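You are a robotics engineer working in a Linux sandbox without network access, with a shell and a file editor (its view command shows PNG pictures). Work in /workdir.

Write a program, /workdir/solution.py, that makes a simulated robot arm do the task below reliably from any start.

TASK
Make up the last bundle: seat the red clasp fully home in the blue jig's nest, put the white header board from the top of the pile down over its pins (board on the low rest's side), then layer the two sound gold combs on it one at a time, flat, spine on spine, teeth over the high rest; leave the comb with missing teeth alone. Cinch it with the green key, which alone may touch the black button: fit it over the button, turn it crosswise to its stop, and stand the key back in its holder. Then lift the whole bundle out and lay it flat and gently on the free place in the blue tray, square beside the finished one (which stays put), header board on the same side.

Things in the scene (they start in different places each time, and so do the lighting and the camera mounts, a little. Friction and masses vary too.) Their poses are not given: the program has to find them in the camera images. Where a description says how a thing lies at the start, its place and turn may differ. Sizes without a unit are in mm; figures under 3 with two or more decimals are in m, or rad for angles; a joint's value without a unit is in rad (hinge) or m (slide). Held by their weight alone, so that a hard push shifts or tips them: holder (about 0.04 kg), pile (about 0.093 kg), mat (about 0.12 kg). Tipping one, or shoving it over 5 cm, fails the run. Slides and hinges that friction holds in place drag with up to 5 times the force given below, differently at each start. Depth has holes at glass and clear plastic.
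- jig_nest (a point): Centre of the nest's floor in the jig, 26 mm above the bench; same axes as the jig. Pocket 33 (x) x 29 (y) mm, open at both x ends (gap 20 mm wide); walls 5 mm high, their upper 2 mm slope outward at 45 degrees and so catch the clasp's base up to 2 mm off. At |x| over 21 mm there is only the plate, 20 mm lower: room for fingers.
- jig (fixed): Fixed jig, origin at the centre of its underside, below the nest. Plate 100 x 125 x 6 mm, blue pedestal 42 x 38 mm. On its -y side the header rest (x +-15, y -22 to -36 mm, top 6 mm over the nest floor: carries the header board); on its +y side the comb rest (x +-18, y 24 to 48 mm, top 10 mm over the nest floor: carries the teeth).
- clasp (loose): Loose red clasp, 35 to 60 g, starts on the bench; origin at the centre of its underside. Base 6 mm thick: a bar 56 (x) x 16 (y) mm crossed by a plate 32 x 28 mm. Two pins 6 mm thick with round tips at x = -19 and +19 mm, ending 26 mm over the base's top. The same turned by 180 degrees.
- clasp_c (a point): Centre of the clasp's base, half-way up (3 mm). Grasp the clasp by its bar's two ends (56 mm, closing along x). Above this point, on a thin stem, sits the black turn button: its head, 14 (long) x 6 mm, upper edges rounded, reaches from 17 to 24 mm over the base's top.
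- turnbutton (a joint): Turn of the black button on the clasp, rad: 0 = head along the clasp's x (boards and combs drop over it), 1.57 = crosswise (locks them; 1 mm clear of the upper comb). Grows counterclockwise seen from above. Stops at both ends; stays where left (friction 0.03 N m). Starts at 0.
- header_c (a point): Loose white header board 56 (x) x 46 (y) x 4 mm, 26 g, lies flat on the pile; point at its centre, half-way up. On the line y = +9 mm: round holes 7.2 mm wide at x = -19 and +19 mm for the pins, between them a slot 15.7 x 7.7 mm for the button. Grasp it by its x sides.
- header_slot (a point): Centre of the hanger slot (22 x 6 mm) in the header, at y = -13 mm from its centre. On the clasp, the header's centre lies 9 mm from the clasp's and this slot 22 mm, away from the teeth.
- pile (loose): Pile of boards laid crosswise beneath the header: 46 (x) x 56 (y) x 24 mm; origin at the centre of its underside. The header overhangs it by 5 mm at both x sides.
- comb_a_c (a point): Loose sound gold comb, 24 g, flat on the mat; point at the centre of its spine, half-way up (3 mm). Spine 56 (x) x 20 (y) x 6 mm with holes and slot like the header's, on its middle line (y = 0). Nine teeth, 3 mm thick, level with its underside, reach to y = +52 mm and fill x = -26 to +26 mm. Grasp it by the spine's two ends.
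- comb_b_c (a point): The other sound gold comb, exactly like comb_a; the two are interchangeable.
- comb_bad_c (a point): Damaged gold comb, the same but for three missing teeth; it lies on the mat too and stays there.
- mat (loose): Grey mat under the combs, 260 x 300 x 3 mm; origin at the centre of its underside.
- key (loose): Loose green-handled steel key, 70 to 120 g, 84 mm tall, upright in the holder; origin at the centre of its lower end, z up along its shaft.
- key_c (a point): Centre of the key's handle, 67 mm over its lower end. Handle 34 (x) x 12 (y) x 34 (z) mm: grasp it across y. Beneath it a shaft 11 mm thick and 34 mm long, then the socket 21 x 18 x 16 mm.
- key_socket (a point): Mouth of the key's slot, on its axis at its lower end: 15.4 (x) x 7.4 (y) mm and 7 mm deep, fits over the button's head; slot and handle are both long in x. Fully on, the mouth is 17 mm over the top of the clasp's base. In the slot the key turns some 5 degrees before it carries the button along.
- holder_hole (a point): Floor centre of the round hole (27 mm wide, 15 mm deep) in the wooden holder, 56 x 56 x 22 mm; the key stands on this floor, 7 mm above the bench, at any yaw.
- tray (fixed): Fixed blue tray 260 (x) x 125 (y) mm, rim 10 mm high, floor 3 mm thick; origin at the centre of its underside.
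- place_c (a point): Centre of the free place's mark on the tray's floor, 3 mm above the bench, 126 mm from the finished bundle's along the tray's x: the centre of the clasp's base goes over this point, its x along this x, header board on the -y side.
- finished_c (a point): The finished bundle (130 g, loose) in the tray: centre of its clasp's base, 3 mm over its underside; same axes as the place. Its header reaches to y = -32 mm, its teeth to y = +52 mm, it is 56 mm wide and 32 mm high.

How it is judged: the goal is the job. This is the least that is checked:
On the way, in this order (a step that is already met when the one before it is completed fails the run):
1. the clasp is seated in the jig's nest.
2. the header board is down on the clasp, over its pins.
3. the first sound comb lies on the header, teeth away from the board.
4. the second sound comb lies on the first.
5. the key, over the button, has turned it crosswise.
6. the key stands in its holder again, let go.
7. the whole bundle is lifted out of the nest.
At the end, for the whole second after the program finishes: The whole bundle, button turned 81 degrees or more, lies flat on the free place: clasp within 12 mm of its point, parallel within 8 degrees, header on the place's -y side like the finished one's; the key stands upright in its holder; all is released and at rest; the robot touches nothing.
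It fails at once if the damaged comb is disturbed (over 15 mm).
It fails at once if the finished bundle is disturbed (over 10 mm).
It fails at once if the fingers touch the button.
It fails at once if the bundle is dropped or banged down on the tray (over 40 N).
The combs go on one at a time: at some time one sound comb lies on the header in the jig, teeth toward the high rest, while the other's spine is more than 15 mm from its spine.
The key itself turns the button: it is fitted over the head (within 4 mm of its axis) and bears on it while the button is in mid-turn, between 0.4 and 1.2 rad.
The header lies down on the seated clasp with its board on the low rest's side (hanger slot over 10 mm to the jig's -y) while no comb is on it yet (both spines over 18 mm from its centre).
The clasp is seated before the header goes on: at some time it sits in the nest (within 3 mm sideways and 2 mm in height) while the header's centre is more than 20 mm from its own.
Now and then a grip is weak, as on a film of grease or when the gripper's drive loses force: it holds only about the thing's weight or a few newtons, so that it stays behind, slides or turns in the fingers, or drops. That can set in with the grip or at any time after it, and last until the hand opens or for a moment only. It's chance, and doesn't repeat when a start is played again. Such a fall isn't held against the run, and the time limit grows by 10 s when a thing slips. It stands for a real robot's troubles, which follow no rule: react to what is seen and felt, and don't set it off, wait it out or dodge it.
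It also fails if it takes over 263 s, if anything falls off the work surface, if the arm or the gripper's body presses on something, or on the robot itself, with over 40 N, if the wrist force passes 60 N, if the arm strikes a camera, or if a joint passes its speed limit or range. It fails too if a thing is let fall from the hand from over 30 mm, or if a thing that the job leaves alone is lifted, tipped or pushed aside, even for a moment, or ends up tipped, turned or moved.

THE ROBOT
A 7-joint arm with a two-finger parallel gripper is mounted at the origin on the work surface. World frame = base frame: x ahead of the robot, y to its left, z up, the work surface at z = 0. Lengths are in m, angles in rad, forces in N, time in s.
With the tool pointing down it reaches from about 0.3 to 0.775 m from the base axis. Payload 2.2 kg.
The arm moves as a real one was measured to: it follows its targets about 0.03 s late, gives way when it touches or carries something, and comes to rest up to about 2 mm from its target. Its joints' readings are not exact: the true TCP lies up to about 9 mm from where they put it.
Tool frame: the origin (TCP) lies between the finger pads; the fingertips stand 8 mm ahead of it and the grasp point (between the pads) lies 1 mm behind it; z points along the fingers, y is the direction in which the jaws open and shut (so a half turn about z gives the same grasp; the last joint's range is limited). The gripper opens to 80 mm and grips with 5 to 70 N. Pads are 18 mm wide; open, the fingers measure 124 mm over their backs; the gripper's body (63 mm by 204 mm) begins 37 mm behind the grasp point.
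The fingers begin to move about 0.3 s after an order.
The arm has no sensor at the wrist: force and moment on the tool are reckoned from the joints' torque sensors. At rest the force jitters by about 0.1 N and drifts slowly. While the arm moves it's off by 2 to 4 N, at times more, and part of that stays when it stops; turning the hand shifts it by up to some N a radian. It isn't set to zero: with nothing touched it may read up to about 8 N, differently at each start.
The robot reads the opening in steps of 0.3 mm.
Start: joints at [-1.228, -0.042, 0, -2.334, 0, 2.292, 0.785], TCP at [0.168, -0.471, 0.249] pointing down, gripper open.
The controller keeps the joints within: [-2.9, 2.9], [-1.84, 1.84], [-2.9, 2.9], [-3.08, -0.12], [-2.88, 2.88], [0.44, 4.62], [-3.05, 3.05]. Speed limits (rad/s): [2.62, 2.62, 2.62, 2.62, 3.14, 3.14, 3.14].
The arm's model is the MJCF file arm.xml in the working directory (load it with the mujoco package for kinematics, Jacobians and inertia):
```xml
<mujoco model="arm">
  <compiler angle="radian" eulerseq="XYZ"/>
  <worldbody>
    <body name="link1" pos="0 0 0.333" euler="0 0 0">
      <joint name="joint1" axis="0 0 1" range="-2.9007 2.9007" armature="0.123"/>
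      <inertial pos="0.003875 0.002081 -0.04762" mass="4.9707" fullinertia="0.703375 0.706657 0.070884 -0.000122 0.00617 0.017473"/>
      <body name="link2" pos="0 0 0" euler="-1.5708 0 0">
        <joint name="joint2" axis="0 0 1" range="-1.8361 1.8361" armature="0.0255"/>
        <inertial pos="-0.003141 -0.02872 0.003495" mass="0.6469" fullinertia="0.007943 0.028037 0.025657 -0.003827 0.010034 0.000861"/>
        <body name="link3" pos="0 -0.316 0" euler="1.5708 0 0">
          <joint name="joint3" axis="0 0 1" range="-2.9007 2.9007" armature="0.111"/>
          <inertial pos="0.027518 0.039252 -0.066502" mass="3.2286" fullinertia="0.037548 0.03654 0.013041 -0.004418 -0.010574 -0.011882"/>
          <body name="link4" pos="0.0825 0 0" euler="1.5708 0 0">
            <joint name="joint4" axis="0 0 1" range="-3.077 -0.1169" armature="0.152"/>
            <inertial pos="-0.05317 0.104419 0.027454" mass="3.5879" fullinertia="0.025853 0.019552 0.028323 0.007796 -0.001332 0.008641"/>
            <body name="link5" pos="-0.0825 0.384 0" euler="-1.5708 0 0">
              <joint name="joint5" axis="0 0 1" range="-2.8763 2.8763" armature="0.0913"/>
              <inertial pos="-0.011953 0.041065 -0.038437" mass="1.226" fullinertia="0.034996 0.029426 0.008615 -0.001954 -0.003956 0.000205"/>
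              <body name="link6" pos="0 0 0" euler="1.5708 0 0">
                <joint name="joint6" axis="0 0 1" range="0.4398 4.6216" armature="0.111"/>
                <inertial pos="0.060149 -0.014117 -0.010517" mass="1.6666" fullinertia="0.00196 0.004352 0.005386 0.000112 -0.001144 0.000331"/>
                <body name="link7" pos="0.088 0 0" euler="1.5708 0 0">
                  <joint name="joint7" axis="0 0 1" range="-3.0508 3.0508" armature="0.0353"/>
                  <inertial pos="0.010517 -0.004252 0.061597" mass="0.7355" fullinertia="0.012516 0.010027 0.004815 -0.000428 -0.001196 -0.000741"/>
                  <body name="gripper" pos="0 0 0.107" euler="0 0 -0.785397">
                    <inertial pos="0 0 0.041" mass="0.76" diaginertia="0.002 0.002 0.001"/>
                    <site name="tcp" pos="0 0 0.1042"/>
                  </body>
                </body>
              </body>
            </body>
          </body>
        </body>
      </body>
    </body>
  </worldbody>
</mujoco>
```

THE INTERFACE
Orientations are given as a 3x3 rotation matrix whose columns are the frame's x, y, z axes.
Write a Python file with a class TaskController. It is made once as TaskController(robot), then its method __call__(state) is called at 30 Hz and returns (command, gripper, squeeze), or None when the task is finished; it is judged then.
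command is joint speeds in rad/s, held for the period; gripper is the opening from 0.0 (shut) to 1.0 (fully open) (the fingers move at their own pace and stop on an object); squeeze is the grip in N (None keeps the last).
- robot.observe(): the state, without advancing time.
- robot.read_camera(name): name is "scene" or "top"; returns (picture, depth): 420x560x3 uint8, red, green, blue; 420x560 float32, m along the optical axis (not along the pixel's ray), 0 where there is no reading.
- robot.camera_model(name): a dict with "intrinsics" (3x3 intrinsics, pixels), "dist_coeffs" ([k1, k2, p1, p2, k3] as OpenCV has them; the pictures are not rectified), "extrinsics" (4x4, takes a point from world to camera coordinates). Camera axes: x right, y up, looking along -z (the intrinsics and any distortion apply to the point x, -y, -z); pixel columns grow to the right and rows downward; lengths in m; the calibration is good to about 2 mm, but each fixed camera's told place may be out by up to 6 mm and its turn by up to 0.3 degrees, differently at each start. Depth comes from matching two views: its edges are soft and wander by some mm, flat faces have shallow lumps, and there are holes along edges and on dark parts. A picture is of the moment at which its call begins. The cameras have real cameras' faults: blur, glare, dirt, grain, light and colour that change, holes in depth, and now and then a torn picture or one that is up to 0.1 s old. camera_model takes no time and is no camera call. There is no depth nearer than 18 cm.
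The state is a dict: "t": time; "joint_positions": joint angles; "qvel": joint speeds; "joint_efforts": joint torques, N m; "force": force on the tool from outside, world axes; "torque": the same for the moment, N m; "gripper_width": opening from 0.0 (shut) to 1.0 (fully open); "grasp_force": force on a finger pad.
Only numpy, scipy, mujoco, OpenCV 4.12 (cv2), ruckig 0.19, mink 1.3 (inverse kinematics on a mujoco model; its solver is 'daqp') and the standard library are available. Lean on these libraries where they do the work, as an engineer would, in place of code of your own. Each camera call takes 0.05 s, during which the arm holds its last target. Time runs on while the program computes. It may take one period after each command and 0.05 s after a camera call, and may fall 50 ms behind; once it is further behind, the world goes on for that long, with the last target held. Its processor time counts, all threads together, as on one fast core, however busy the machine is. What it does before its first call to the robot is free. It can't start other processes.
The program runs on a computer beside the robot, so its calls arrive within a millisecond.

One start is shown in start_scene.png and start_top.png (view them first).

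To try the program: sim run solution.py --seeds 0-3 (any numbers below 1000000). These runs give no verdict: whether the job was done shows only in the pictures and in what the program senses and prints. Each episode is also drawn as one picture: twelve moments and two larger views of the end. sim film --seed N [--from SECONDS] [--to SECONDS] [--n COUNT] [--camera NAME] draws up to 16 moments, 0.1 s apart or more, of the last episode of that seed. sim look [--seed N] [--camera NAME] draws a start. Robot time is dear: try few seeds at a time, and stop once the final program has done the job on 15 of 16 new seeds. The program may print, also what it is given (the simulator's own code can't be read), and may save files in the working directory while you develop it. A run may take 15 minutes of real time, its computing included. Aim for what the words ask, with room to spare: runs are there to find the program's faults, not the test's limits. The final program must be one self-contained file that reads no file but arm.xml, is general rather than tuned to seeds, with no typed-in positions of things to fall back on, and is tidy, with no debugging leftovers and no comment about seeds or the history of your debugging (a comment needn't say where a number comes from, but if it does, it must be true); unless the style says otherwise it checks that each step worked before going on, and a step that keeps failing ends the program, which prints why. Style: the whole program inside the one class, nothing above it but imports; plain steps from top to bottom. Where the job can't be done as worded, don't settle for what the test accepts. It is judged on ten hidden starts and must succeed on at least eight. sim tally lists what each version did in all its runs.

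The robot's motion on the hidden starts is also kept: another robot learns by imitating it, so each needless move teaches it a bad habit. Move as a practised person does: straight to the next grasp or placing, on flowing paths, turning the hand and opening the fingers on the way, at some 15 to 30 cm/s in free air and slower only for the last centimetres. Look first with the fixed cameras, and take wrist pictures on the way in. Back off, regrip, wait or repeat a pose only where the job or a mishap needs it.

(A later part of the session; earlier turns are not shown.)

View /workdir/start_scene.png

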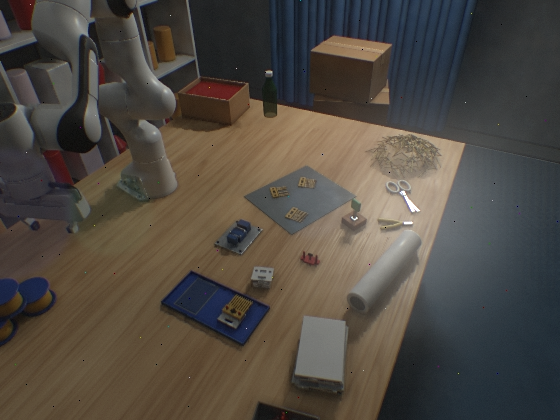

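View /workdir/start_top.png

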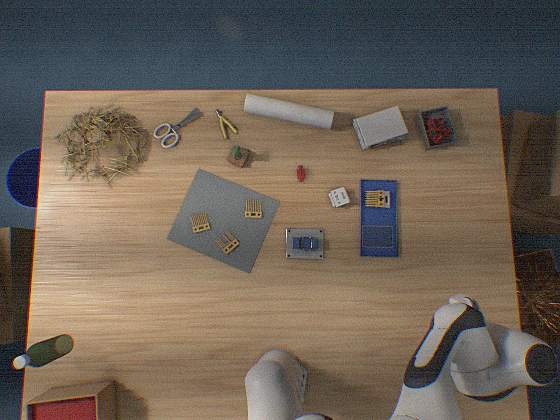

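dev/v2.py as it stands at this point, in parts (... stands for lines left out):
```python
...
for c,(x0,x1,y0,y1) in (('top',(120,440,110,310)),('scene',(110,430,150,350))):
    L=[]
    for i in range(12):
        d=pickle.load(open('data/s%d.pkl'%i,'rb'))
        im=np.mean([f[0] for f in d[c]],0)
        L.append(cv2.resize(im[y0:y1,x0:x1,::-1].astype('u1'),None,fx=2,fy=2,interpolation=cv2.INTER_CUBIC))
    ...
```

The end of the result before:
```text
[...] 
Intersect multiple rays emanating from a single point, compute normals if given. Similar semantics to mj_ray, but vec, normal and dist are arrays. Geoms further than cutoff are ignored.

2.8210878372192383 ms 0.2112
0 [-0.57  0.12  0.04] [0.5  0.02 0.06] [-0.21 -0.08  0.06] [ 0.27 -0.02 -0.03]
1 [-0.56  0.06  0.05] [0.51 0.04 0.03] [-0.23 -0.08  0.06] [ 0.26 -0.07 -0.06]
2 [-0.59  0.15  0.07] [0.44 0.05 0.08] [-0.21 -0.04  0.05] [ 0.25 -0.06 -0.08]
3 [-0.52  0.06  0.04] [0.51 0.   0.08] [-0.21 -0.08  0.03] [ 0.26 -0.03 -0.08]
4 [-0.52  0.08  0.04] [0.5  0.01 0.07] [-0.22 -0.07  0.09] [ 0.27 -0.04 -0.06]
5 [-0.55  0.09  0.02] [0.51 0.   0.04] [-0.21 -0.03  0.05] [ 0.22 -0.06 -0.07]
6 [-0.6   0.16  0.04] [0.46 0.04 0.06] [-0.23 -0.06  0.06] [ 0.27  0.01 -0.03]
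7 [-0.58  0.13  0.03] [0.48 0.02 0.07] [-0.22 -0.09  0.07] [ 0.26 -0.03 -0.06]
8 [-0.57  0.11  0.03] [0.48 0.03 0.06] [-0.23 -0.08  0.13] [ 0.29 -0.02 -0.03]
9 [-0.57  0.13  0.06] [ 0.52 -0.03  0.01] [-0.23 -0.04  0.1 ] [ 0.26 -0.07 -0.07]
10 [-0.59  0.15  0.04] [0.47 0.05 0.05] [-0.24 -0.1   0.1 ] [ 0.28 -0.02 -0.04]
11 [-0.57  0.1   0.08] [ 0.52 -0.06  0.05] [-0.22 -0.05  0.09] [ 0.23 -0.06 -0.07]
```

```bash
cd /workdir; cat > dev/p_head.py <<'E'
import cv2
import mujoco
import numpy as np
from scipy.spatial.transform import Rotation


class TaskController:
    """Makes up a comb bundle in the jig, locks it with the key and lays it in the tray.

    Things are found by matching a small MuJoCo model of them to the pictures. The same model
    shows the fingers and what they hold to the scene camera, and tells how much room a move has.
    Every sight of the fingers and every touch refines an estimate of the arm's own error.

    Poses are 4x4 matrices. A thing's origin is on its underside, on the button's or key's axis.
    The hand's frame is at the TCP, z up the fingers, x along the closing direction.
    """

    class Failed(Exception):
        """A step cannot be completed."""

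    DT = 1 / 30
E
cat > dev/p_model.py <<'E'

    # ------------------------------------------------------------------ model of the things

    @staticmethod
    def shapes():
        """Per body: (paint, shape, centre, full size), in mm."""
        def box(paint, x, y, z):
            low, high = np.array([(-v / 2, v / 2) if np.isscalar(v) else sorted(v) for v in (x, y, z)]).T
            return paint, "box", (low + high) / 2, high - low

        def rod(paint, x, y, width, z):
            return paint, "cylinder", (x, y, np.mean(z)), (width, z[1] - z[0], 0)

        def holes(z):
            return [box("hole", 15.7, 7.7, (z - 1, z + .05))] + [
                rod("hole", x, 0, 7.2, (z - 1, z + .05)) for x in (-19, 19)]

        def clasp(head):
            return [box("red", 56, 16, (0, 6)), box("red", 32, 28, (0, 6)),
                    rod("red", -19, 0, 6, (6, 31)), rod("red", 19, 0, 6, (6, 31)),
                    rod("black", 0, 0, 4, (6, 23)), box("black", *head, (23, 30))]

        def header(z):
            return [box("white", 56, (-32, 14), (z, z + 4)),
                    box("hole", 22, (-25, -19), (z + 3, z + 4.05))] + holes(z + 4)

        def comb(z):
            return [box("gold", 56, 20, (z, z + 6))] + holes(z + 6) + [
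                box("gold", (x - 1.6, x + 1.6), (10, 52), (z, z + 3)) for x in np.linspace(-24.4, 24.4, 9)]

        def finger(side):
            return [box("black", (0, side * 4.5), 17.5, (-8, 10)),
                    box("finger", (side * 4.5, side * 8), 17.5, (-8, 0)),
                    box("finger", (side * 4.5, side * 11), 17.5, (0, 10)),
                    box("finger", (side * 3, side * 15), 18, (10, 19)),
                    box("finger", (side * 8, side * 19), 19, (19, 28)),
                    box("finger", (side * 12, side * 23), 20, (28, 38))]

        corners = [(a, b) for a in (-1, 1) for b in (-1, 1)]
        return {
            "jig": [box("steel", 100, 125, (0, 6)), box("blue", 42, 38, (6, 26)),
                    box("blue", 30, (-36, -22), (6, 32)), box("blue", 36, (24, 48), (6, 36))]
                   + [box("blue", 42, (b * 16.5, b * 19), (26, 31)) for b in (-1, 1)]
                   + [box("slope", 35, (b * 14.5, b * 16.5), (26, 30)) for b in (-1, 1)]
                   + [box("blue", (a * 17.5, a * 21), (b * 10, b * 16.5), (26, 31)) for a, b in corners]
                   + [rod("black", a * 40, b * 52, 8, (6, 7)) for a, b in corners],
            "clasp": clasp((14, 6)),
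            "header": header(0),
            "pile": [box("white", 46, (-37, 19), (0, 24))],
            "comb1": comb(0), "comb2": comb(0), "comb3": comb(0),
            "key": [box("steel", 21, 18, (0, 16)), rod("steel", 0, 0, 11, (16, 50)),
                    box("green", 34, 12, (50, 84))],
            "holder": [box("brown", 56, 56, (0, 22)), rod("hole", 0, 0, 27, (21, 22.05))],
            "finished": clasp((6, 14)) + header(6) + comb(10) + comb(16),
            "finger+": finger(1), "finger-": finger(-1),
            "hand": [box("body", 204, 38, (38, 50)), box("body", 204, 50, (50, 70)),
                     box("body", 204, 63, (70, 105)), rod("body", 0, 0, 90, (105, 220))],
        }

    def build_world(self):
        """Compiles the shapes into a model with one freely placed body per thing."""
        xml, self.paints = "", []
        for name, shapes in self.shapes().items():
            xml += f'<body name="{name}" mocap="true">'
            for paint, shape, centre, size in shapes:
                xml += '<geom type="{}" pos="{} {} {}" size="{} {} {}"/>'.format(
                    shape, *np.divide(centre, 1000), *np.divide(size, 2000))
                self.paints.append((name, paint))
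            xml += "</body>"
        self.world = mujoco.MjModel.from_xml_string(f"<mujoco><worldbody>{xml}</worldbody></mujoco>")
        self.world_data = mujoco.MjData(self.world)
        self.surface = np.array([self.paints.index(p) for p in self.paints] + [len(self.paints)])
        self.geoms = {name: [g for g, p in enumerate(self.paints) if p[0] == name] for name in self.shapes()}
        signs = np.array(list(np.ndindex(2, 2, 2))) * 2 - 1
        self.corners = {name: np.vstack([self.world.geom_pos[g] + signs * self.world.geom_aabb[g, 3:]
                                         for g in geoms]) for name, geoms in self.geoms.items()}

    def arrange(self, poses):
        """Puts the named bodies at their poses and all others out of sight."""
        for i, name in enumerate(self.geoms):
            if name in poses:
                self.world_data.mocap_pos[i] = poses[name][:3, 3]
                mujoco.mju_mat2Quat(self.world_data.mocap_quat[i], poses[name][:3, :3].ravel())
            else:
                self.world_data.mocap_pos[i] = 0, 0, 50
        mujoco.mj_kinematics(self.world, self.world_data)

    def cast(self, eye, rays):
        """The geom (-1 for none), distance and surface normal that each ray meets."""
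        geom, distance, normal = np.zeros(len(rays), np.int32), np.zeros(len(rays)), np.zeros(rays.size)
        mujoco.mj_multiRay(self.world, self.world_data, eye, rays.ravel(), None, True, -1,
                           geom, distance, normal, len(rays), 5.0)
        return geom, distance, normal.reshape(-1, 3)

    def hand_bodies(self, hand, width):
        return {"hand": hand, "finger+": hand @ self.frame(width / 2), "finger-": hand @ self.frame(-width / 2)}

    @staticmethod
    def frame(x=0., y=0., z=0., yaw=0., tilt=0., roll=0.):
        """A shift, then turns about z (yaw), x (tilt) and y (roll)."""
        pose = np.eye(4)
        pose[:3, :3] = Rotation.from_euler("ZXY", [yaw, tilt, roll]).as_matrix()
        pose[:3, 3] = x, y, z
        return pose

    @staticmethod
    def angles(pose):
        """Yaw, tilt and roll of a pose whose x axis is not upright."""
        return np.array([np.arctan2(pose[1, 0], pose[0, 0]), np.arctan2(pose[2, 1], pose[2, 2]),
                         -np.arcsin(np.clip(pose[2, 0], -1, 1))])

    @staticmethod
    def apply(pose, points):
        return points @ pose[:3, :3].T + pose[:3, 3]
E
cat > dev/p_vision.py <<'E'

    # ------------------------------------------------------------------ cameras

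    def photograph(self, name, count):
        """Picture and depth from several frames, rid of flicker, torn frames and colour fringes."""
        pictures, depths = zip(*[self.robot.read_camera(name) for _ in range(count)])
        small = np.float32([cv2.resize(p, (70, 60), interpolation=cv2.INTER_AREA) for p in pictures])
        small /= small.mean((1, 2), keepdims=True)
        oddness = np.abs(small - np.median(small, 0)).mean((1, 2, 3))
        picture = np.mean([p for p, odd in zip(pictures, oddness) if odd < 2 * np.median(oddness) + .004],
                          0, dtype=np.float32)
        depth = np.sum(depths, 0) / np.maximum(np.count_nonzero(depths, 0), 1)
        return self.defringe(picture, self.cameras[name]["fringe"]), np.float32(depth)

    @staticmethod
    def defringe(picture, fringe):
        """Scales red and blue about the picture's centre so that they meet green."""
        rows, columns = picture.shape[:2]
        planes = list(cv2.split(picture))
        for i, scale in ((0, 1 + fringe), (2, 1 - fringe)):
            warp = cv2.getRotationMatrix2D(((columns - 1) / 2, (rows - 1) / 2), 0, scale)
            planes[i] = cv2.warpAffine(planes[i], warp, (columns, rows), flags=cv2.INTER_CUBIC,
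                                       borderMode=cv2.BORDER_REPLICATE)
        return np.maximum(cv2.merge(planes), 0)

    def set_up_camera(self, name):
        """Takes the first picture, measures the lens's colour fringe and levels the camera on the bench."""
        model = self.robot.camera_model(name)
        camera = self.cameras[name] = {
            "K": model["intrinsics"], "distortion": model["dist_coeffs"], "fringe": 0.,
            "pose": np.linalg.inv(model["extrinsics"]) @ np.diag([1, -1, -1, 1])}
        picture, depth = self.photograph(name, 6)
        v, u = np.indices(depth.shape)

        detail = np.log(picture + 20)
        detail = cv2.GaussianBlur(detail, (0, 0), 1.5) - cv2.GaussianBlur(detail, (0, 0), 4)
        down, right = np.gradient(detail[..., 1])
        outward = right * (u - u.mean()) + down * (v - v.mean())
        terms = np.dstack([outward, detail[..., 1], detail[..., 0] - detail[..., 2]])[40:-40:2, 80:-80:2]
        terms = terms.reshape(-1, 3)
        camera["fringe"] = np.linalg.lstsq(terms[:, :2], terms[:, 2], rcond=None)[0][0] / 2

        points = self.rays(name, np.dstack([u, v])[::4, ::4]) * depth[::4, ::4].reshape(-1, 1) + self.eye(name)
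        points = points[self.in_reach(points) & (np.abs(points[:, 2]) < .03)]
        terms, flat = np.c_[points[:, :2], np.ones(len(points))], slice(None)
        for tolerance in (.008, .004, .002, .002):
            plane = np.linalg.lstsq(terms[flat], points[flat, 2], rcond=None)[0]
            flat = np.abs(terms @ plane - points[:, 2]) < tolerance
        camera["pose"][:3, :3] = self.frame(tilt=-plane[1], roll=plane[0])[:3, :3] @ camera["pose"][:3, :3]
        camera["pose"][2, 3] -= plane @ [*self.eye(name)[:2], 1]
        return self.defringe(picture, camera["fringe"]), depth

    def eye(self, name):
        return self.cameras[name]["pose"][:3, 3].copy()

    def rays(self, name, pixels):
        """World directions through pixels, scaled to unit depth."""
        camera = self.cameras[name]
        flat = cv2.undistortPoints(np.float64(pixels).reshape(-1, 1, 2), camera["K"], camera["distortion"])[:, 0]
        return np.c_[flat, np.ones(len(flat))] @ camera["pose"][:3, :3].T

    def project(self, name, points):
        camera = self.cameras[name]
        local = self.apply(np.linalg.inv(camera["pose"]), np.reshape(points, (-1, 3)))
        return cv2.projectPoints(local, np.zeros(3), np.zeros(3), camera["K"], camera["distortion"])[0][:, 0]

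    @staticmethod
    def in_reach(points):
        radius = np.hypot(points[..., 0], points[..., 1])
        return (radius > .28) & (radius < .8) & (points[..., 0] > .2)

    # ------------------------------------------------------------------ finding things roughly

    @staticmethod
    def traits(colour, height):
        """What things are told apart by: height, two hues and brightness."""
        red, green, blue = np.moveaxis(np.log(colour + 12.), -1, 0)
        return np.float32(np.dstack([np.clip(height, -.005, .1) / .03, 1.5 * (red - green), 1.5 * (blue - green),
                                     .7 * green]))

    def template(self, name):
        """The traits of a thing seen from straight above, where it rests at the start."""
        radius, rest, ground, _ = self.LOOKS[name.rstrip("123")]
        size = 2 * round(radius / self.CELL) + 1
        x, y = (np.indices((3 * size, 3 * size)) - (3 * size - 1) / 2) * self.CELL / 3
        self.arrange(self.with_support(name, self.frame(z=rest)))
        geom, distance, _ = self.cast(np.array([0, 0, 3.]), np.dstack([x, y, x * 0 - 3]).reshape(-1, 3))
        colour = np.float32([self.COLOURS[paint] for _, paint in self.paints] + [self.COLOURS[ground]])[geom]
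        height = np.where(geom < 0, 0 if ground == "wood" else .003, 3 - 3 * distance)
        both = cv2.resize(np.c_[colour, height].reshape(*x.shape, 4), (size, size), interpolation=cv2.INTER_AREA)
        return self.traits(cv2.GaussianBlur(both[..., :3], (0, 0), .8), cv2.GaussianBlur(both[..., 3], (0, 0), 1.2))

    def with_support(self, name, pose):
        """A thing together with the pile or holder that it starts on."""
        support = {"header": "pile", "key": "holder"}.get(name)
        return {name: pose, **({support: self.frame(z=-pose[2, 3]) @ pose} if support else {})}

    def chart(self, picture, depth):
        """The top camera's view redrawn as traits on a grid over the bench."""
        camera = self.cameras["top"]
        to_camera = np.linalg.inv(camera["pose"])
        points = self.grid.copy()
        for share in (1, .5, .5):
            local = self.apply(to_camera, points)
            pixels = np.float32((local @ camera["K"].T)[..., :2] / local[..., 2:])
            seen = cv2.remap(depth, pixels, None, cv2.INTER_NEAREST)
            height = self.eye("top")[2] + (points[..., 2] - self.eye("top")[2]) * seen / local[..., 2]
            height = np.where((seen > 0) & (height < .12), np.maximum(height, -.005), 0)
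            points[..., 2] += share * (height - points[..., 2])
        return self.traits(cv2.remap(cv2.GaussianBlur(picture, (0, 0), .6), pixels, None, cv2.INTER_LINEAR), height)

    def candidates(self, name, chart, count, allowed=True):
        """The poses at which a thing's template matches the chart best."""
        _, rest, _, period = self.LOOKS[name.rstrip("123")]
        template = self.templates[name]
        half = len(template) // 2
        disc = np.float32(np.hypot(*(np.indices(template.shape[:2]) - half)) <= half)
        disc /= disc.sum()
        spread = cv2.filter2D((chart ** 2).sum(2), -1, disc) - (cv2.filter2D(chart, -1, disc) ** 2).sum(2)
        template = template - np.tensordot(disc, template, 2)
        own_spread = np.tensordot(disc, template ** 2, 2).sum()
        spectra = [cv2.dft(plane) for plane in cv2.split(chart)]
        yaws, scores = np.arange(0, period, 12), []
        for yaw in yaws:
            turn = cv2.getRotationMatrix2D((half, half), float(yaw), 1)
            turned = cv2.split(cv2.warpAffine(template * disc[..., None], turn, chart.shape[1::-1]))
            product = sum(cv2.mulSpectrums(s, cv2.dft(t), 0, conjB=True) for s, t in zip(spectra, turned))
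            scores.append(np.roll(cv2.idft(product, flags=cv2.DFT_SCALE), (half, half), (0, 1)))
        best = np.max(scores, 0) / np.sqrt(own_spread * (spread + .1 * own_spread))
        best *= self.in_reach(self.grid) & allowed
        found = []
        for _ in range(count):
            cell = np.unravel_index(best.argmax(), best.shape)
            yaw = yaws[np.argmax([score[cell] for score in scores])]
            found.append(self.frame(*self.grid[cell][:2], rest, np.radians(yaw)))
            self.note("cand", name, best[cell])
            best[np.linalg.norm(self.grid - self.grid[cell], axis=2) < .055] = 0
        self.note("next", name, best.max())
        return found

    # ------------------------------------------------------------------ measuring things finely

    def patch(self, camera, picture, points, margin=4):
        """The part of a picture around some points, with nine rays through each of its pixels."""
        pixels = self.project(camera, points)
        limit = np.array(picture.shape[1::-1])
        low = np.clip(np.floor(pixels.min(0)).astype(int) - margin, 0, limit - 4)
        high = np.clip(np.ceil(pixels.max(0)).astype(int) + margin + 1, low + 4, limit)
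        mask = np.zeros((high - low)[::-1], np.uint8)
        cv2.fillConvexPoly(mask, cv2.convexHull(np.int32(np.round(pixels - low))), 1)
        mask = cv2.dilate(mask, cv2.getStructuringElement(cv2.MORPH_ELLIPSE, (2 * margin + 1,) * 2)) > 0
        v, u = np.nonzero(mask)
        steps = np.arange(9)
        within = (np.c_[steps, steps * 4 % 9][:, ::1] + .5) / 9 - .5
        return {"eye": self.eye(camera), "mask": mask, "colour": np.float64(picture[v + low[1], u + low[0]]),
                "rays": self.rays(camera, (np.c_[u, v] + low)[:, None] + within),
                "place": np.c_[u - u.mean(), v - v.mean()] / max(mask.shape)}

    def layers(self, patch, surfaces=None):
        """Draws the arranged model: per pixel, the share of each surface and of its three shading terms."""
        geom, _, normal = self.cast(patch["eye"], patch["rays"])
        surface, mask = self.surface[geom], patch["mask"]
        if surfaces is None:
            surfaces = np.union1d(surface, self.surface[-1:])
        column = np.minimum(np.searchsorted(surfaces, np.arange(len(self.surface))), len(surfaces) - 1)
        slot = np.arange(len(geom)) // 9 * len(surfaces) + column[surface]
        count = len(geom) // 9
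        terms = [np.bincount(slot, w, count * len(surfaces)).reshape(count, -1) for w in (None, *normal.T)]
        image = np.zeros((*mask.shape, 4 * len(surfaces)), np.float32)
        image[mask] = np.hstack(terms)
        terms = np.float64(cv2.GaussianBlur(image, (3, 3), self.BLUR)[mask])
        terms /= terms[:, :len(surfaces)].sum(1, keepdims=True)
        return np.c_[terms, patch["place"], patch["place"] * terms[:, [len(surfaces) - 1]]], surfaces

    def fit(self, patches, scene, spread, step, rounds=6):
        """Finds the parameters p for which the poses scene(p) look most like the patches.

        The colours of all surfaces are solved for as well, so the lighting does not matter.
        Returns p, its covariance and the share of each patch's contrast left unexplained.
        """
        p, prior = np.zeros(len(step)), np.diag(1 / np.square(spread))
        for _ in range(rounds):
            information, pull, misfit = prior.copy(), -prior @ p, []
            for patch in patches:
                self.arrange(scene(p))
                terms, surfaces = self.layers(patch)
                colour, weight = patch["colour"] @ self.MIX, np.ones((len(terms), 1))
                for _ in range(3):
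                    solver = np.linalg.solve(terms.T @ (weight * terms) + 1e-3 * np.eye(terms.shape[1]),
                                             (weight * terms).T)
                    paint = solver @ colour
                    error = colour - terms @ paint
                    size = (error ** 2).sum(1, keepdims=True)
                    noise = np.percentile(size, 75) + 1
                    weight = 1 / (1 + size / (2 * noise))
                slopes = []
                for nudge in np.diag(step):
                    self.arrange(scene(p + nudge))
                    ahead = self.layers(patch, surfaces)[0]
                    self.arrange(scene(p - nudge))
                    slope = (ahead - self.layers(patch, surfaces)[0]) @ paint / (2 * nudge.sum())
                    slopes.append(slope - terms @ (solver @ slope))
                information += np.einsum("apc,bpc->ab", slopes, weight * slopes) / (2 * noise)
                pull += np.einsum("apc,pc->a", slopes, weight * error) / (2 * noise)
                misfit.append(np.sqrt(size.mean() / colour.var(0).sum()))
                patch["model"] = terms @ paint @ np.linalg.inv(self.MIX)  # DEV
            change = np.linalg.solve(information, pull)
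            reach = np.abs(change / step).max()
            p += change * min(1.2, 3 / max(reach, 1e-9))
            if reach < .12:
                break
        self.note("fit", patches, p, np.sqrt(np.diag(np.linalg.inv(information))), misfit)
        return p, np.linalg.inv(information), np.array(misfit)

    def refine(self, name, guess, pictures, rounds=6):
        """Position and yaw of a thing lying level, their covariance, and the misfit."""
        def scene(p):
            return {**self.pose, **self.with_support(name, self.frame(*p[:2]) @ guess @ self.frame(yaw=p[2]))}

        patches = [self.patch(c, picture, self.apply(guess, self.corners[name])) for c, picture in pictures.items()]
        p, covariance, misfit = self.fit(patches, scene, [.01, .01, .3], [.001, .001, .035], rounds)
        return scene(p)[name], covariance, misfit.mean()
E
cat > dev/p_init0.py <<'E'
    CELL = .003
    BLUR = .5
    MIX = np.array([[.3, .59, .11], [1, -1, 0], [-.4, -.4, .8]]).T
    COLOURS = {"wood": (180, 145, 105), "mat": (120, 118, 118), "red": (160, 50, 50), "black": (40, 35, 35),
               "white": (200, 200, 195), "hole": (100, 90, 80), "gold": (200, 165, 90), "steel": (160, 160, 160),
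               "blue": (65, 90, 150), "slope": (140, 140, 150), "green": (70, 150, 85), "brown": (130, 85, 55),
               "finger": (170, 170, 170), "body": (170, 170, 170)}
    LOOKS = {"jig": (.085, 0, "wood", 360), "clasp": (.04, 0, "wood", 180), "header": (.052, .024, "wood", 360),
             "comb": (.062, .003, "mat", 360), "key": (.045, .007, "wood", 180), "finished": (.06, .003, "blue", 360)}
    def note(s,*a): s.notes.append(a)
    def __init__(self, robot):
        self.robot=robot; self.cameras={}; self.pose={}; self.notes=[]
        self.build_world()
        x, y = np.indices((216, 432)) * self.CELL
        self.grid = np.dstack([x + .2, y - y.mean(), 0 * x])
        self.templates={n:self.template(n) for n in ("jig","clasp","header","comb1","key","finished")}
E
cat > dev/t1.py <<'E'
import os;os.environ['OMP_NUM_THREADS']=os.environ['OPENBLAS_NUM_THREADS']='1'
import pickle,time,sys
exec(''.join(open('dev/p_%s.py'%n).read() for n in ('head','init0','model','vision')))
cv2.setNumThreads(1)
np.set_printoptions(precision=2,suppress=True,linewidth=200,floatmode='fixed',sign=' ')
class R:
    def __init__(s,d): s.d=d;s.i=0
    def camera_model(s,c): return s.d[c+'_m']
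    def read_camera(s,c): s.i+=1; return s.d[c][s.i%8]
def show(p,S=150):
    o=[]
    for k in ('colour','model'):
        im=np.zeros((max(p['mask'].shape),)*2+(3,)); im[:p['mask'].shape[0],:p['mask'].shape[1]][p['mask']]=p[k]
        o.append(cv2.resize(np.clip(im[...,::-1],0,255).astype('u1'),(S,S),interpolation=cv2.INTER_CUBIC))
    return np.vstack(o)
if __name__=='__main__':
  rows=[]
  for i in range(12):
    c=TaskController(R(pickle.load(open('data/s%d.pkl'%i,'rb'))))
    t=time.time(); top=c.set_up_camera('top'); sc=c.set_up_camera('scene'); ch=c.chart(*top); print('seed',i,'%.2f'%(time.time()-t),[c.cameras[k]['fringe'] for k in c.cameras])
    row=[]
    for n in c.templates:
        t=time.time(); c.notes=[]; C=c.candidates(n,ch,3 if n=='comb1' else 1); t1=time.time()-t; scs=np.array([a[2] for a in c.notes])
        for g in C:
            t=time.time();a,ca,ma=c.refine(n,g,{'top':top[0]},10); row.append(show(c.notes[-1][1][0],120)); t2=time.time()-t
            b,cb,mb=c.refine(n,a,{'scene':sc[0]},10);b,cb,mb=c.refine(n,b,{'scene':sc[0]},10); row.append(show(c.notes[-1][1][0],120))
            f=lambda T:np.r_[T[:2,3]*1e3,np.degrees(c.angles(T)[0])]
            print('  %-8s'%n,f(a),'coarse',f(g)-f(a),'scene',f(b)-f(a),'mis %.2f %.2f'%(ma,mb),'t %.2f %.2f'%(t1,t2),scs)
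    rows.append(np.hstack(row))
  cv2.imwrite('pics/a.png',np.vstack(rows[:6]));cv2.imwrite('pics/b.png',np.vstack(rows[6:]))
E
python dev/t1.py
```

View /workdir/pics/a.png

```text
seed 0 0.26 [np.float64(-0.00455876035987496), np.float64(-0.0023271209813817257)]
  jig      [ 202.32 -192.97   45.58] coarse [ 0.68 -0.53  2.42] scene [-4.00 -4.09  0.99] mis 0.87 0.74 t 0.30 0.67 [ 1.22  0.83]
  clasp    [ 635.74 -178.54   84.84] coarse [-0.74  0.04 -0.84] scene [ 1.72 -3.47  1.11] mis 0.28 0.31 t 0.15 0.06 [ 0.83  0.20]
  header   [ 206.07 -195.94 -122.73] coarse [-3.07  2.44 -9.27] scene [ 3.42 -5.06 -6.00] mis 0.91 0.89 t 0.19 0.18 [ 2.09  1.82]
  comb1    [ 509.32  419.22 -170.34] coarse [-0.32 -0.72  2.34] scene [ 2.10 -2.81  0.55] mis 0.45 0.55 t 0.26 0.15 [ 0.86  0.82  0.81  0.74]
  comb1    [ 512.41 -247.84   -2.60] coarse [-0.41  3.34  2.60] scene [-9.09  9.32 -0.21] mis 0.52 0.69 t 0.26 0.14 [ 0.86  0.82  0.81  0.74]
  comb1    [ 578.34  275.80  176.69] coarse [-0.34  1.70  3.31] scene [ 2.26 -2.90  0.34] mis 0.44 0.33 t 0.26 0.14 [ 0.86  0.82  0.81  0.74]
  key      [569.30  63.99 -12.46] coarse [  5.70   3.51  12.46] scene [ 1.97 -3.68 19.18] mis 0.33 0.41 t 0.12 0.12 [ 0.79  0.43]
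  finished [ 509.98 -244.86   -2.74] coarse [ 2.02  0.36  2.74] scene [ 1.52 -4.61 -0.50] mis 0.41 0.55 t 0.18 0.22 [ 0.89  0.63]
seed 1 0.15 [np.float64(-0.004706698901367719), np.float64(-0.002519574554331697)]
  jig      [ 202.86 -193.55   47.76] coarse [ 0.14  0.05  0.24] scene [ 7.90  5.83  1.13] mis 0.74 0.68 t 0.19 0.06 [ 1.16  0.86]
  clasp    [706.15 -55.38  -2.64] coarse [ 0.85 -0.12  2.64] scene [ 2.67 -2.31 -1.20] mis 0.27 0.22 t 0.12 0.07 [ 0.87  0.16]
  header   [ 200.52 -407.76  -90.89] coarse [  2.48  -4.74 -17.11] scene [-0.43  1.38 -8.08] mis 0.81 0.86 t 0.19 0.23 [ 1.93  1.69]
  comb1    [440.41 255.44 -16.08] coarse [-0.41  1.06  4.08] scene [ 0.51 -0.38  0.19] mis 0.54 0.25 t 0.20 0.10 [ 0.84  0.80  0.78  0.78]
  comb1    [528.44 232.96  -2.04] coarse [ 1.56 -0.46  2.04] scene [ 1.70 -0.49 -0.86] mis 0.59 0.38 t 0.20 0.09 [ 0.84  0.80  0.78  0.78]
  comb1    [ 353.64 -308.62    6.28] coarse [-3.64  4.12 -6.28] scene [-11.87  10.42  -0.38] mis 0.62 0.74 t 0.20 0.12 [ 0.84  0.80  0.78  0.78]
  key      [596.46 -93.80  -4.63] coarse [ 5.54 -3.70  4.63] scene [ 1.94 -3.31 -0.03] mis 0.33 0.28 t 0.11 0.06 [ 0.83  0.45]
  finished [ 352.95 -303.99    5.83] coarse [ 0.05 -0.51 -5.83] scene [-0.90 -4.80  0.28] mis 0.44 0.51 t 0.17 0.23 [ 0.86  0.61]
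seed 2 0.18 [np.float64(-0.0044939186702467136), np.float64(-0.002266231440331531)]
  jig      [ 202.47 -194.23   45.98] coarse [ 0.53  0.73  2.02] scene [ 5.54  0.07 -7.69] mis 0.85 0.78 t 0.21 0.71 [ 1.32  0.86]
  clasp    [ 692.10 -176.57   77.62] coarse [-0.10  1.07  6.38] scene [-2.03 -1.31  0.57] mis 0.32 0.23 t 0.11 0.08 [ 0.82  0.18]
  header   [ 208.66 -194.27 -129.65] coarse [-5.66  0.77 -2.35] scene [  1.17   3.57  33.75] mis 0.91 0.87 t 0.18 0.19 [ 2.10  1.68]
  comb1    [ 543.96  334.28   76.21] coarse [ 1.04  0.22 -4.21] scene [-0.98 -4.75 -0.60] mis 0.48 0.50 t 0.21 0.09 [ 0.83  0.82  0.78  0.78]
  comb1    [ 480.41 -398.17    0.32] coarse [-1.41  3.67 -0.32] scene [-12.82  14.14  -0.15] mis 0.52 0.55 t 0.21 0.13 [ 0.83  0.82  0.78  0.78]
  comb1    [ 502.36  235.48  122.78] coarse [ 0.64  0.02 -2.78] scene [-1.89 -4.56 -1.10] mis 0.74 0.63 t 0.21 0.16 [ 0.83  0.82  0.78  0.78]
  key      [ 633.79   24.89  143.68] coarse [10.21 -2.39  0.32] scene [-1.10 -3.19 13.43] mis 0.38 0.45 t 0.12 0.14 [ 0.82  0.44]
  finished [ 478.61 -392.65    0.36] coarse [ 0.39 -1.85 -0.36] scene [-2.01 -0.36 -0.52] mis 0.37 0.49 t 0.18 0.17 [ 0.89  0.60]
seed 3 0.19 [np.float64(-0.004369494324007484), np.float64(-0.0022553022098955955)]
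  jig      [ 203.30 -195.70   38.30] coarse [-0.30  2.20  9.70] scene [-5.31  0.52 -1.91] mis 0.85 0.79 t 0.26 0.76 [ 1.22  0.87]
  clasp    [ 652.53 -229.41   85.61] coarse [ 0.47 -0.09 -1.61] scene [-1.97  3.11  0.43] mis 0.31 0.24 t 0.14 0.08 [ 0.87  0.24]
  header   [ 204.51 -190.21 -140.88] coarse [-1.51 -3.29  8.88] scene [  3.04   1.45 -19.26] mis 0.83 0.71 t 0.23 0.23 [ 1.86  1.68]
  comb1    [ 207.50  645.77  164.09] coarse [-4.50 -8.27  3.91] scene [  -9.53   -9.81 -333.98] mis 0.81 0.49 t 0.27 0.37 [ 0.85  0.81  0.78  0.77]
  comb1    [ 645.31 -408.00    5.54] coarse [-4.31  4.50 -5.54] scene [-11.57  14.13  -5.43] mis 0.53 0.72 t 0.27 0.13 [ 0.85  0.81  0.78  0.77]
  comb1    [543.35 326.07 -38.08] coarse [ 1.65  2.43  2.08] scene [-3.65  5.35  2.73] mis 0.69 0.53 t 0.27 0.18 [ 0.85  0.81  0.78  0.77]
  key      [ 651.67  113.39  156.67] coarse [ 1.33 -3.89 -0.67] scene [-10.92  -1.50   0.18] mis 0.48 0.38 t 0.14 0.17 [ 0.79  0.47]
  finished [ 641.33 -402.50    5.57] coarse [-0.33 -1.00 -5.57] scene [-2.25  2.07  0.01] mis 0.36 0.48 t 0.19 0.26 [ 0.85  0.59]
seed 4 0.18 [np.float64(-0.004405383224870846), np.float64(-0.002426692205074443)]
  jig      [ 202.39 -193.62   54.89] coarse [ 0.61  0.12 -6.89] scene [-5.28 -0.42 13.75] mis 0.72 0.73 t 0.25 0.79 [ 1.38  0.87]
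  clasp    [588.36 -35.92 155.80] coarse [ 1.64 -1.58  0.20] scene [-0.29 -2.14  1.15] mis 0.41 0.28 t 0.14 0.08 [ 0.84  0.17]
  header   [ 206.01 -196.24 -135.38] coarse [-3.01  2.74  3.38] scene [  1.90 -11.75  39.97] mis 0.70 0.82 t 0.23 0.28 [ 2.04  1.66]
  comb1    [ 203.74  636.09  147.50] coarse [-0.74 -1.59 -3.50] scene [-2.00  0.07 25.74] mis 0.76 0.49 t 0.27 0.38 [ 0.92  0.83  0.83  0.82]
  comb1    [ 497.57  436.77    3.83] coarse [-0.57 -0.27 -3.83] scene [-2.38 -5.46 -0.09] mis 0.43 0.57 t 0.27 0.06 [ 0.92  0.83  0.83  0.82]
  comb1    [ 440.45  329.34   66.44] coarse [-0.45 -0.84 -6.44] scene [-2.00 -5.02 -0.01] mis 0.48 0.41 t 0.27 0.10 [ 0.92  0.83  0.83  0.82]
  key      [ 665.82  135.13  152.02] coarse [-0.82 -1.63 15.98] scene [-8.38 -8.65  9.42] mis 0.49 0.39 t 0.10 0.14 [ 0.81  0.43]
  finished [ 612.42 -444.47   -0.70] coarse [ 1.58 -1.03  0.70] scene [ 2.48  0.04 -0.03] mis 0.32 0.43 t 0.21 0.16 [ 0.88  0.61]
seed 5 0.11 [np.float64(-0.0045771424373546345), np.float64(-0.0020214687989326607)]
  jig      [ 199.60 -196.98   44.28] coarse [ 3.40  3.48  3.72] scene [ 1.93 -4.00 -7.70] mis 0.97 0.97 t 0.18 0.50 [ 1.17  0.86]
  clasp    [564.05 -84.06  86.17] coarse [-1.05  1.56 -2.17] scene [ 0.45  1.16  0.14] mis 0.35 0.30 t 0.10 0.05 [ 0.84  0.17]
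  header   [ 201.33 -188.18 -130.42] coarse [ 1.67 -5.32 -1.58] scene [ -9.82  -1.48 -28.60] mis 0.91 0.94 t 0.16 0.17 [ 1.83  1.76]
  comb1    [ 510.09  457.90   65.78] coarse [-1.09 -0.40 -5.78] scene [-3.71  2.05 -0.65] mis 0.46 0.58 t 0.18 0.09 [ 0.81  0.80  0.77  0.73]
  comb1    [ 346.98 -457.62   -3.08] coarse [ 0.02  3.12  3.08] scene [-9.31 13.35  0.20] mis 0.56 0.59 t 0.18 0.08 [ 0.81  0.80  0.77  0.73]
  comb1    [446.17 310.98 -27.02] coarse [-0.17 -0.48  3.02] scene [-2.67  2.43  0.01] mis 0.55 0.37 t 0.18 0.06 [ 0.81  0.80  0.77  0.73]
  key      [ 699.46   13.81  132.48] coarse [ 1.54 -3.31 11.52] scene [-6.62  1.66 18.83] mis 0.52 0.31 t 0.10 0.13 [ 0.81  0.48]
  finished [ 346.74 -451.44   -3.40] coarse [ 0.26 -3.06  3.40] scene [ 1.93 -1.01  0.38] mis 0.45 0.48 t 0.16 0.23 [ 0.86  0.59]
seed 6 0.11 [np.float64(-0.0044042144377053685), np.float64(-0.0024314604701525903)]
  jig      [ 201.98 -193.68   33.80] coarse [  1.02   0.18  14.20] scene [ 11.81 -16.08 -21.93] mis 0.60 0.36 t 0.16 0.49 [ 1.13  0.84]
  clasp    [ 594.43 -157.51   30.77] coarse [-1.43  0.01  5.23] scene [ 2.50 -4.09 -0.98] mis 0.36 0.35 t 0.09 0.05 [ 0.84  0.20]
  header   [ 204.20 -410.81 -106.79] coarse [-1.20 -1.69 -1.21] scene [ -6.29 -13.72  10.87] mis 0.74 0.57 t 0.16 0.17 [ 1.65  1.46]
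  comb1    [ 582.88  114.64   36.50] coarse [ 1.12  0.86 -0.50] scene [ 2.94 -5.24  0.25] mis 0.49 0.32 t 0.18 0.04 [ 0.86  0.82  0.79  0.70]
  comb1    [ 552.02 -403.19    6.70] coarse [-4.02  2.69 -6.70] scene [-7.17  9.96 -0.15] mis 0.54 0.63 t 0.18 0.12 [ 0.86  0.82  0.79  0.70]
  comb1    [ 556.33  251.09   13.37] coarse [ 0.67 -0.59 -1.37] scene [ 2.98 -4.90 -1.38] mis 0.53 0.37 t 0.18 0.06 [ 0.86  0.82  0.79  0.70]
  key      [673.32 -46.72   4.70] coarse [ 9.68  0.22 -4.70] scene [ 0.94 -4.65 -8.26] mis 0.43 0.41 t 0.10 0.11 [ 0.84  0.47]
  finished [ 549.92 -397.90    5.38] coarse [-1.92 -2.60 -5.38] scene [ 2.48 -4.06  0.56] mis 0.42 0.48 t 0.17 0.25 [ 0.87  0.62]
seed 7 0.11 [np.float64(-0.0045358232842377276), np.float64(-0.0023359515064486957)]
  jig      [ 198.35 -189.42   53.82] coarse [ 4.65 -4.08 -5.82] scene [  4.67   4.58  18.68] mis 0.89 0.84 t 0.16 0.52 [ 1.29  0.87]
  clasp    [587.00 -47.05  51.00] coarse [ 0.00  0.55 -3.00] scene [ 6.07  3.36 -0.80] mis 0.53 0.49 t 0.10 0.04 [ 0.84  0.20]
  header   [ 206.92 -194.79 -126.79] coarse [-3.92  1.29 -5.21] scene [-2.99 -2.22 35.39] mis 0.92 0.88 t 0.16 0.18 [ 1.94  1.90]
  comb1    [493.62 244.11 -37.67] coarse [ 0.38  0.39  1.67] scene [ 7.81  6.24 -0.16] mis 0.46 0.32 t 0.19 0.06 [ 0.85  0.82  0.82  0.79]
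  comb1    [431.90 361.68 -54.39] coarse [ 2.10 -0.18  6.39] scene [ 8.51  6.49  0.33] mis 0.44 0.35 t 0.19 0.09 [ 0.85  0.82  0.82  0.79]
  comb1    [ 501.62 -264.98    7.54] coarse [-1.62  2.48 -7.54] scene [-5.66 15.19 -0.64] mis 0.54 0.65 t 0.19 0.13 [ 0.85  0.82  0.82  0.79]
  key      [ 575.49   63.62    9.71] coarse [ 5.51  0.88 -9.71] scene [ 8.13  4.59 -4.34] mis 0.44 0.43 t 0.10 0.11 [ 0.82  0.48]
  finished [ 499.70 -261.65    5.39] coarse [ 0.30 -0.85 -5.39] scene [ 4.99  2.55  1.36] mis 0.41 0.54 t 0.16 0.21 [ 0.87  0.62]
seed 8 0.17 [np.float64(-0.00453403108246639), np.float64(-0.0027277766264346558)]
  jig      [ 199.58 -196.53   44.18] coarse [ 3.42  3.03  3.82] scene [  0.69  -0.29 -16.99] mis 0.94 0.84 t 0.19 0.72 [ 1.30  0.86]
  clasp    [ 541.29 -176.69   73.48] coarse [ 0.71  1.19 -1.48] scene [ 3.97  4.80 -0.46] mis 0.36 0.29 t 0.10 0.04 [ 0.85  0.22]
  header   [ 200.39 -193.43 -115.31] coarse [ 2.61 -0.07 -4.69] scene [ 1.69 -3.87  5.02] mis 0.93 0.99 t 0.16 0.16 [ 2.16  1.80]
  comb1    [498.23 200.40 -45.40] coarse [ 1.77  2.10 -2.60] scene [ 3.05  4.44  1.18] mis 0.50 0.36 t 0.20 0.09 [ 0.82  0.81  0.79  0.79]
  comb1    [ 537.37 -311.95    7.10] coarse [-1.37  1.45 -7.10] scene [-0.99 -6.08 -0.50] mis 0.53 0.67 t 0.20 0.15 [ 0.82  0.81  0.79  0.79]
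  comb1    [410.80 148.00  -4.80] coarse [ 2.20  0.50  4.80] scene [ 3.89  3.84  0.76] mis 0.53 0.43 t 0.20 0.08 [ 0.82  0.81  0.79  0.79]
  key      [ 660.75  112.14   28.99] coarse [ 7.25  3.36 -4.99] scene [ -1.83   3.18 -15.53] mis 0.62 0.41 t 0.12 0.16 [ 0.80  0.49]
  finished [ 534.74 -307.80    6.80] coarse [ 1.26  0.30 -6.80] scene [ 4.14  4.01 -0.59] mis 0.39 0.52 t 0.19 0.32 [ 0.87  0.59]
seed 9 0.13 [np.float64(-0.0046112117516521715), np.float64(-0.002312004265542619)]
  jig      [ 207.53 -185.60   49.62] coarse [-1.53 -4.90 -1.62] scene [-1.12  4.63  0.03] mis 0.95 0.91 t 0.17 0.55 [ 1.08  0.86]
  clasp    [ 493.55 -219.62  105.96] coarse [ 0.45 -0.88  2.04] scene [-7.27 -3.55 -0.37] mis 0.48 0.47 t 0.12 0.06 [ 0.84  0.26]
  header   [ 206.91 -415.62 -114.56] coarse [-3.91  3.12  6.56] scene [-6.76 -5.25 24.16] mis 0.90 0.78 t 0.16 0.19 [ 1.76  1.54]
  comb1    [ 608.67  232.58   13.15] coarse [-0.67 -0.08 -1.15] scene [-7.24  0.32 -0.57] mis 0.49 0.30 t 0.19 0.07 [ 0.80  0.80  0.80  0.69]
  comb1    [485.91 238.82 -58.33] coarse [ 2.09 -0.32 -1.67] scene [-9.36  0.53  0.35] mis 0.50 0.29 t 0.19 0.08 [ 0.80  0.80  0.80  0.69]
  comb1    [ 383.27 -401.39   -6.94] coarse [ 2.73  3.89  6.94] scene [ 9.65  5.77  4.40] mis 0.53 0.58 t 0.19 0.15 [ 0.80  0.80  0.80  0.69]
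  key      [706.27  26.40  -1.33] coarse [ 9.73 -0.90  1.33] scene [-8.11  0.39  5.87] mis 0.54 0.34 t 0.10 0.13 [ 0.80  0.46]
  finished [ 382.57 -396.29   -7.16] coarse [ 0.43 -1.21 -4.84] scene [-8.59 -5.04 -0.16] mis 0.43 0.48 t 0.16 0.27 [ 0.85  0.59]
seed 10 0.12 [np.float64(-0.0045830998629490804), np.float64(-0.002651975246483832)]
  jig      [ 205.39 -192.06   46.03] coarse [-2.39 -1.44  1.97] scene [ 6.11  8.06 -1.39] mis 0.89 0.86 t 0.19 0.48 [ 1.24  0.88]
  clasp    [ 692.71 -138.58    9.43] coarse [-0.71 -0.92  2.57] scene [-0.12  7.36 -1.35] mis 0.35 0.34 t 0.10 0.09 [ 0.84  0.22]
  header   [ 205.08 -194.34 -118.92] coarse [-2.08  0.84 -1.08] scene [  0.01   4.26  25.03] mis 0.88 0.92 t 0.21 0.21 [ 2.33  1.77]
  comb1    [ 398.79  419.70  165.13] coarse [-0.79 -1.20  2.87] scene [ 1.62  2.59 -1.43] mis 0.46 0.44 t 0.19 0.06 [ 0.82  0.81  0.81  0.80]
  comb1    [492.72 262.20  -9.90] coarse [ 1.28  0.30 -2.10] scene [ 1.31  3.29 -0.20] mis 0.53 0.40 t 0.19 0.06 [ 0.82  0.81  0.81  0.80]
  comb1    [ 540.70 -265.48   -5.82] coarse [ 1.30  2.98  5.82] scene [-7.19 -4.03  0.31] mis 0.52 0.66 t 0.19 0.10 [ 0.82  0.81  0.81  0.80]
  key      [606.38  -8.57  11.23] coarse [ 4.62 -1.93  0.77] scene [ 1.13  4.86  8.35] mis 0.42 0.32 t 0.09 0.10 [ 0.82  0.48]
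  finished [ 538.32 -262.13   -6.22] coarse [ 0.68 -0.37 -5.78] scene [ 1.66  6.32 -0.03] mis 0.39 0.55 t 0.15 0.24 [ 0.88  0.63]
seed 11 0.12 [np.float64(-0.004619633932315597), np.float64(-0.002206853744611283)]
  jig      [ 201.59 -193.62   41.50] coarse [ 1.41  0.12  6.50] scene [  6.56  -0.37 -10.20] mis 0.97 0.95 t 0.16 0.51 [ 1.12  0.83]
  clasp    [ 589.97 -268.88   69.47] coarse [ 0.03  0.38  2.53] scene [ 1.50 -5.85  0.55] mis 0.30 0.26 t 0.13 0.05 [ 0.74  0.20]
  header   [ 200.09 -415.18 -113.64] coarse [ 2.91 -0.32  5.64] scene [  1.53  12.59 -23.98] mis 0.95 0.83 t 0.21 0.27 [ 1.80  1.79]
  comb1    [ 372.64 -407.74   -0.14] coarse [-1.64  4.24  0.14] scene [-8.43  9.32  0.21] mis 0.54 0.64 t 0.21 0.13 [ 0.80  0.71  0.69  0.67]
  comb1    [ 436.92  287.38  154.27] coarse [ 0.08 -0.88  1.73] scene [ 1.48 -9.48 -1.15] mis 0.49 0.36 t 0.21 0.08 [ 0.80  0.71  0.69  0.67]
  comb1    [ 544.30  257.95   16.77] coarse [ 0.70  1.55 -4.77] scene [ 1.06 -9.73 -0.94] mis 0.58 0.57 t 0.21 0.08 [ 0.80  0.71  0.69  0.67]
  key      [ 584.54  130.50  160.76] coarse [ 5.46  3.00 -4.76] scene [ 0.68 -9.40  3.13] mis 0.36 0.57 t 0.09 0.09 [ 0.80  0.51]
  finished [ 372.09 -402.38   -0.34] coarse [-1.09 -1.12  0.34] scene [ 2.73 -4.53  0.16] mis 0.40 0.51 t 0.15 0.12 [ 0.86  0.47]
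```

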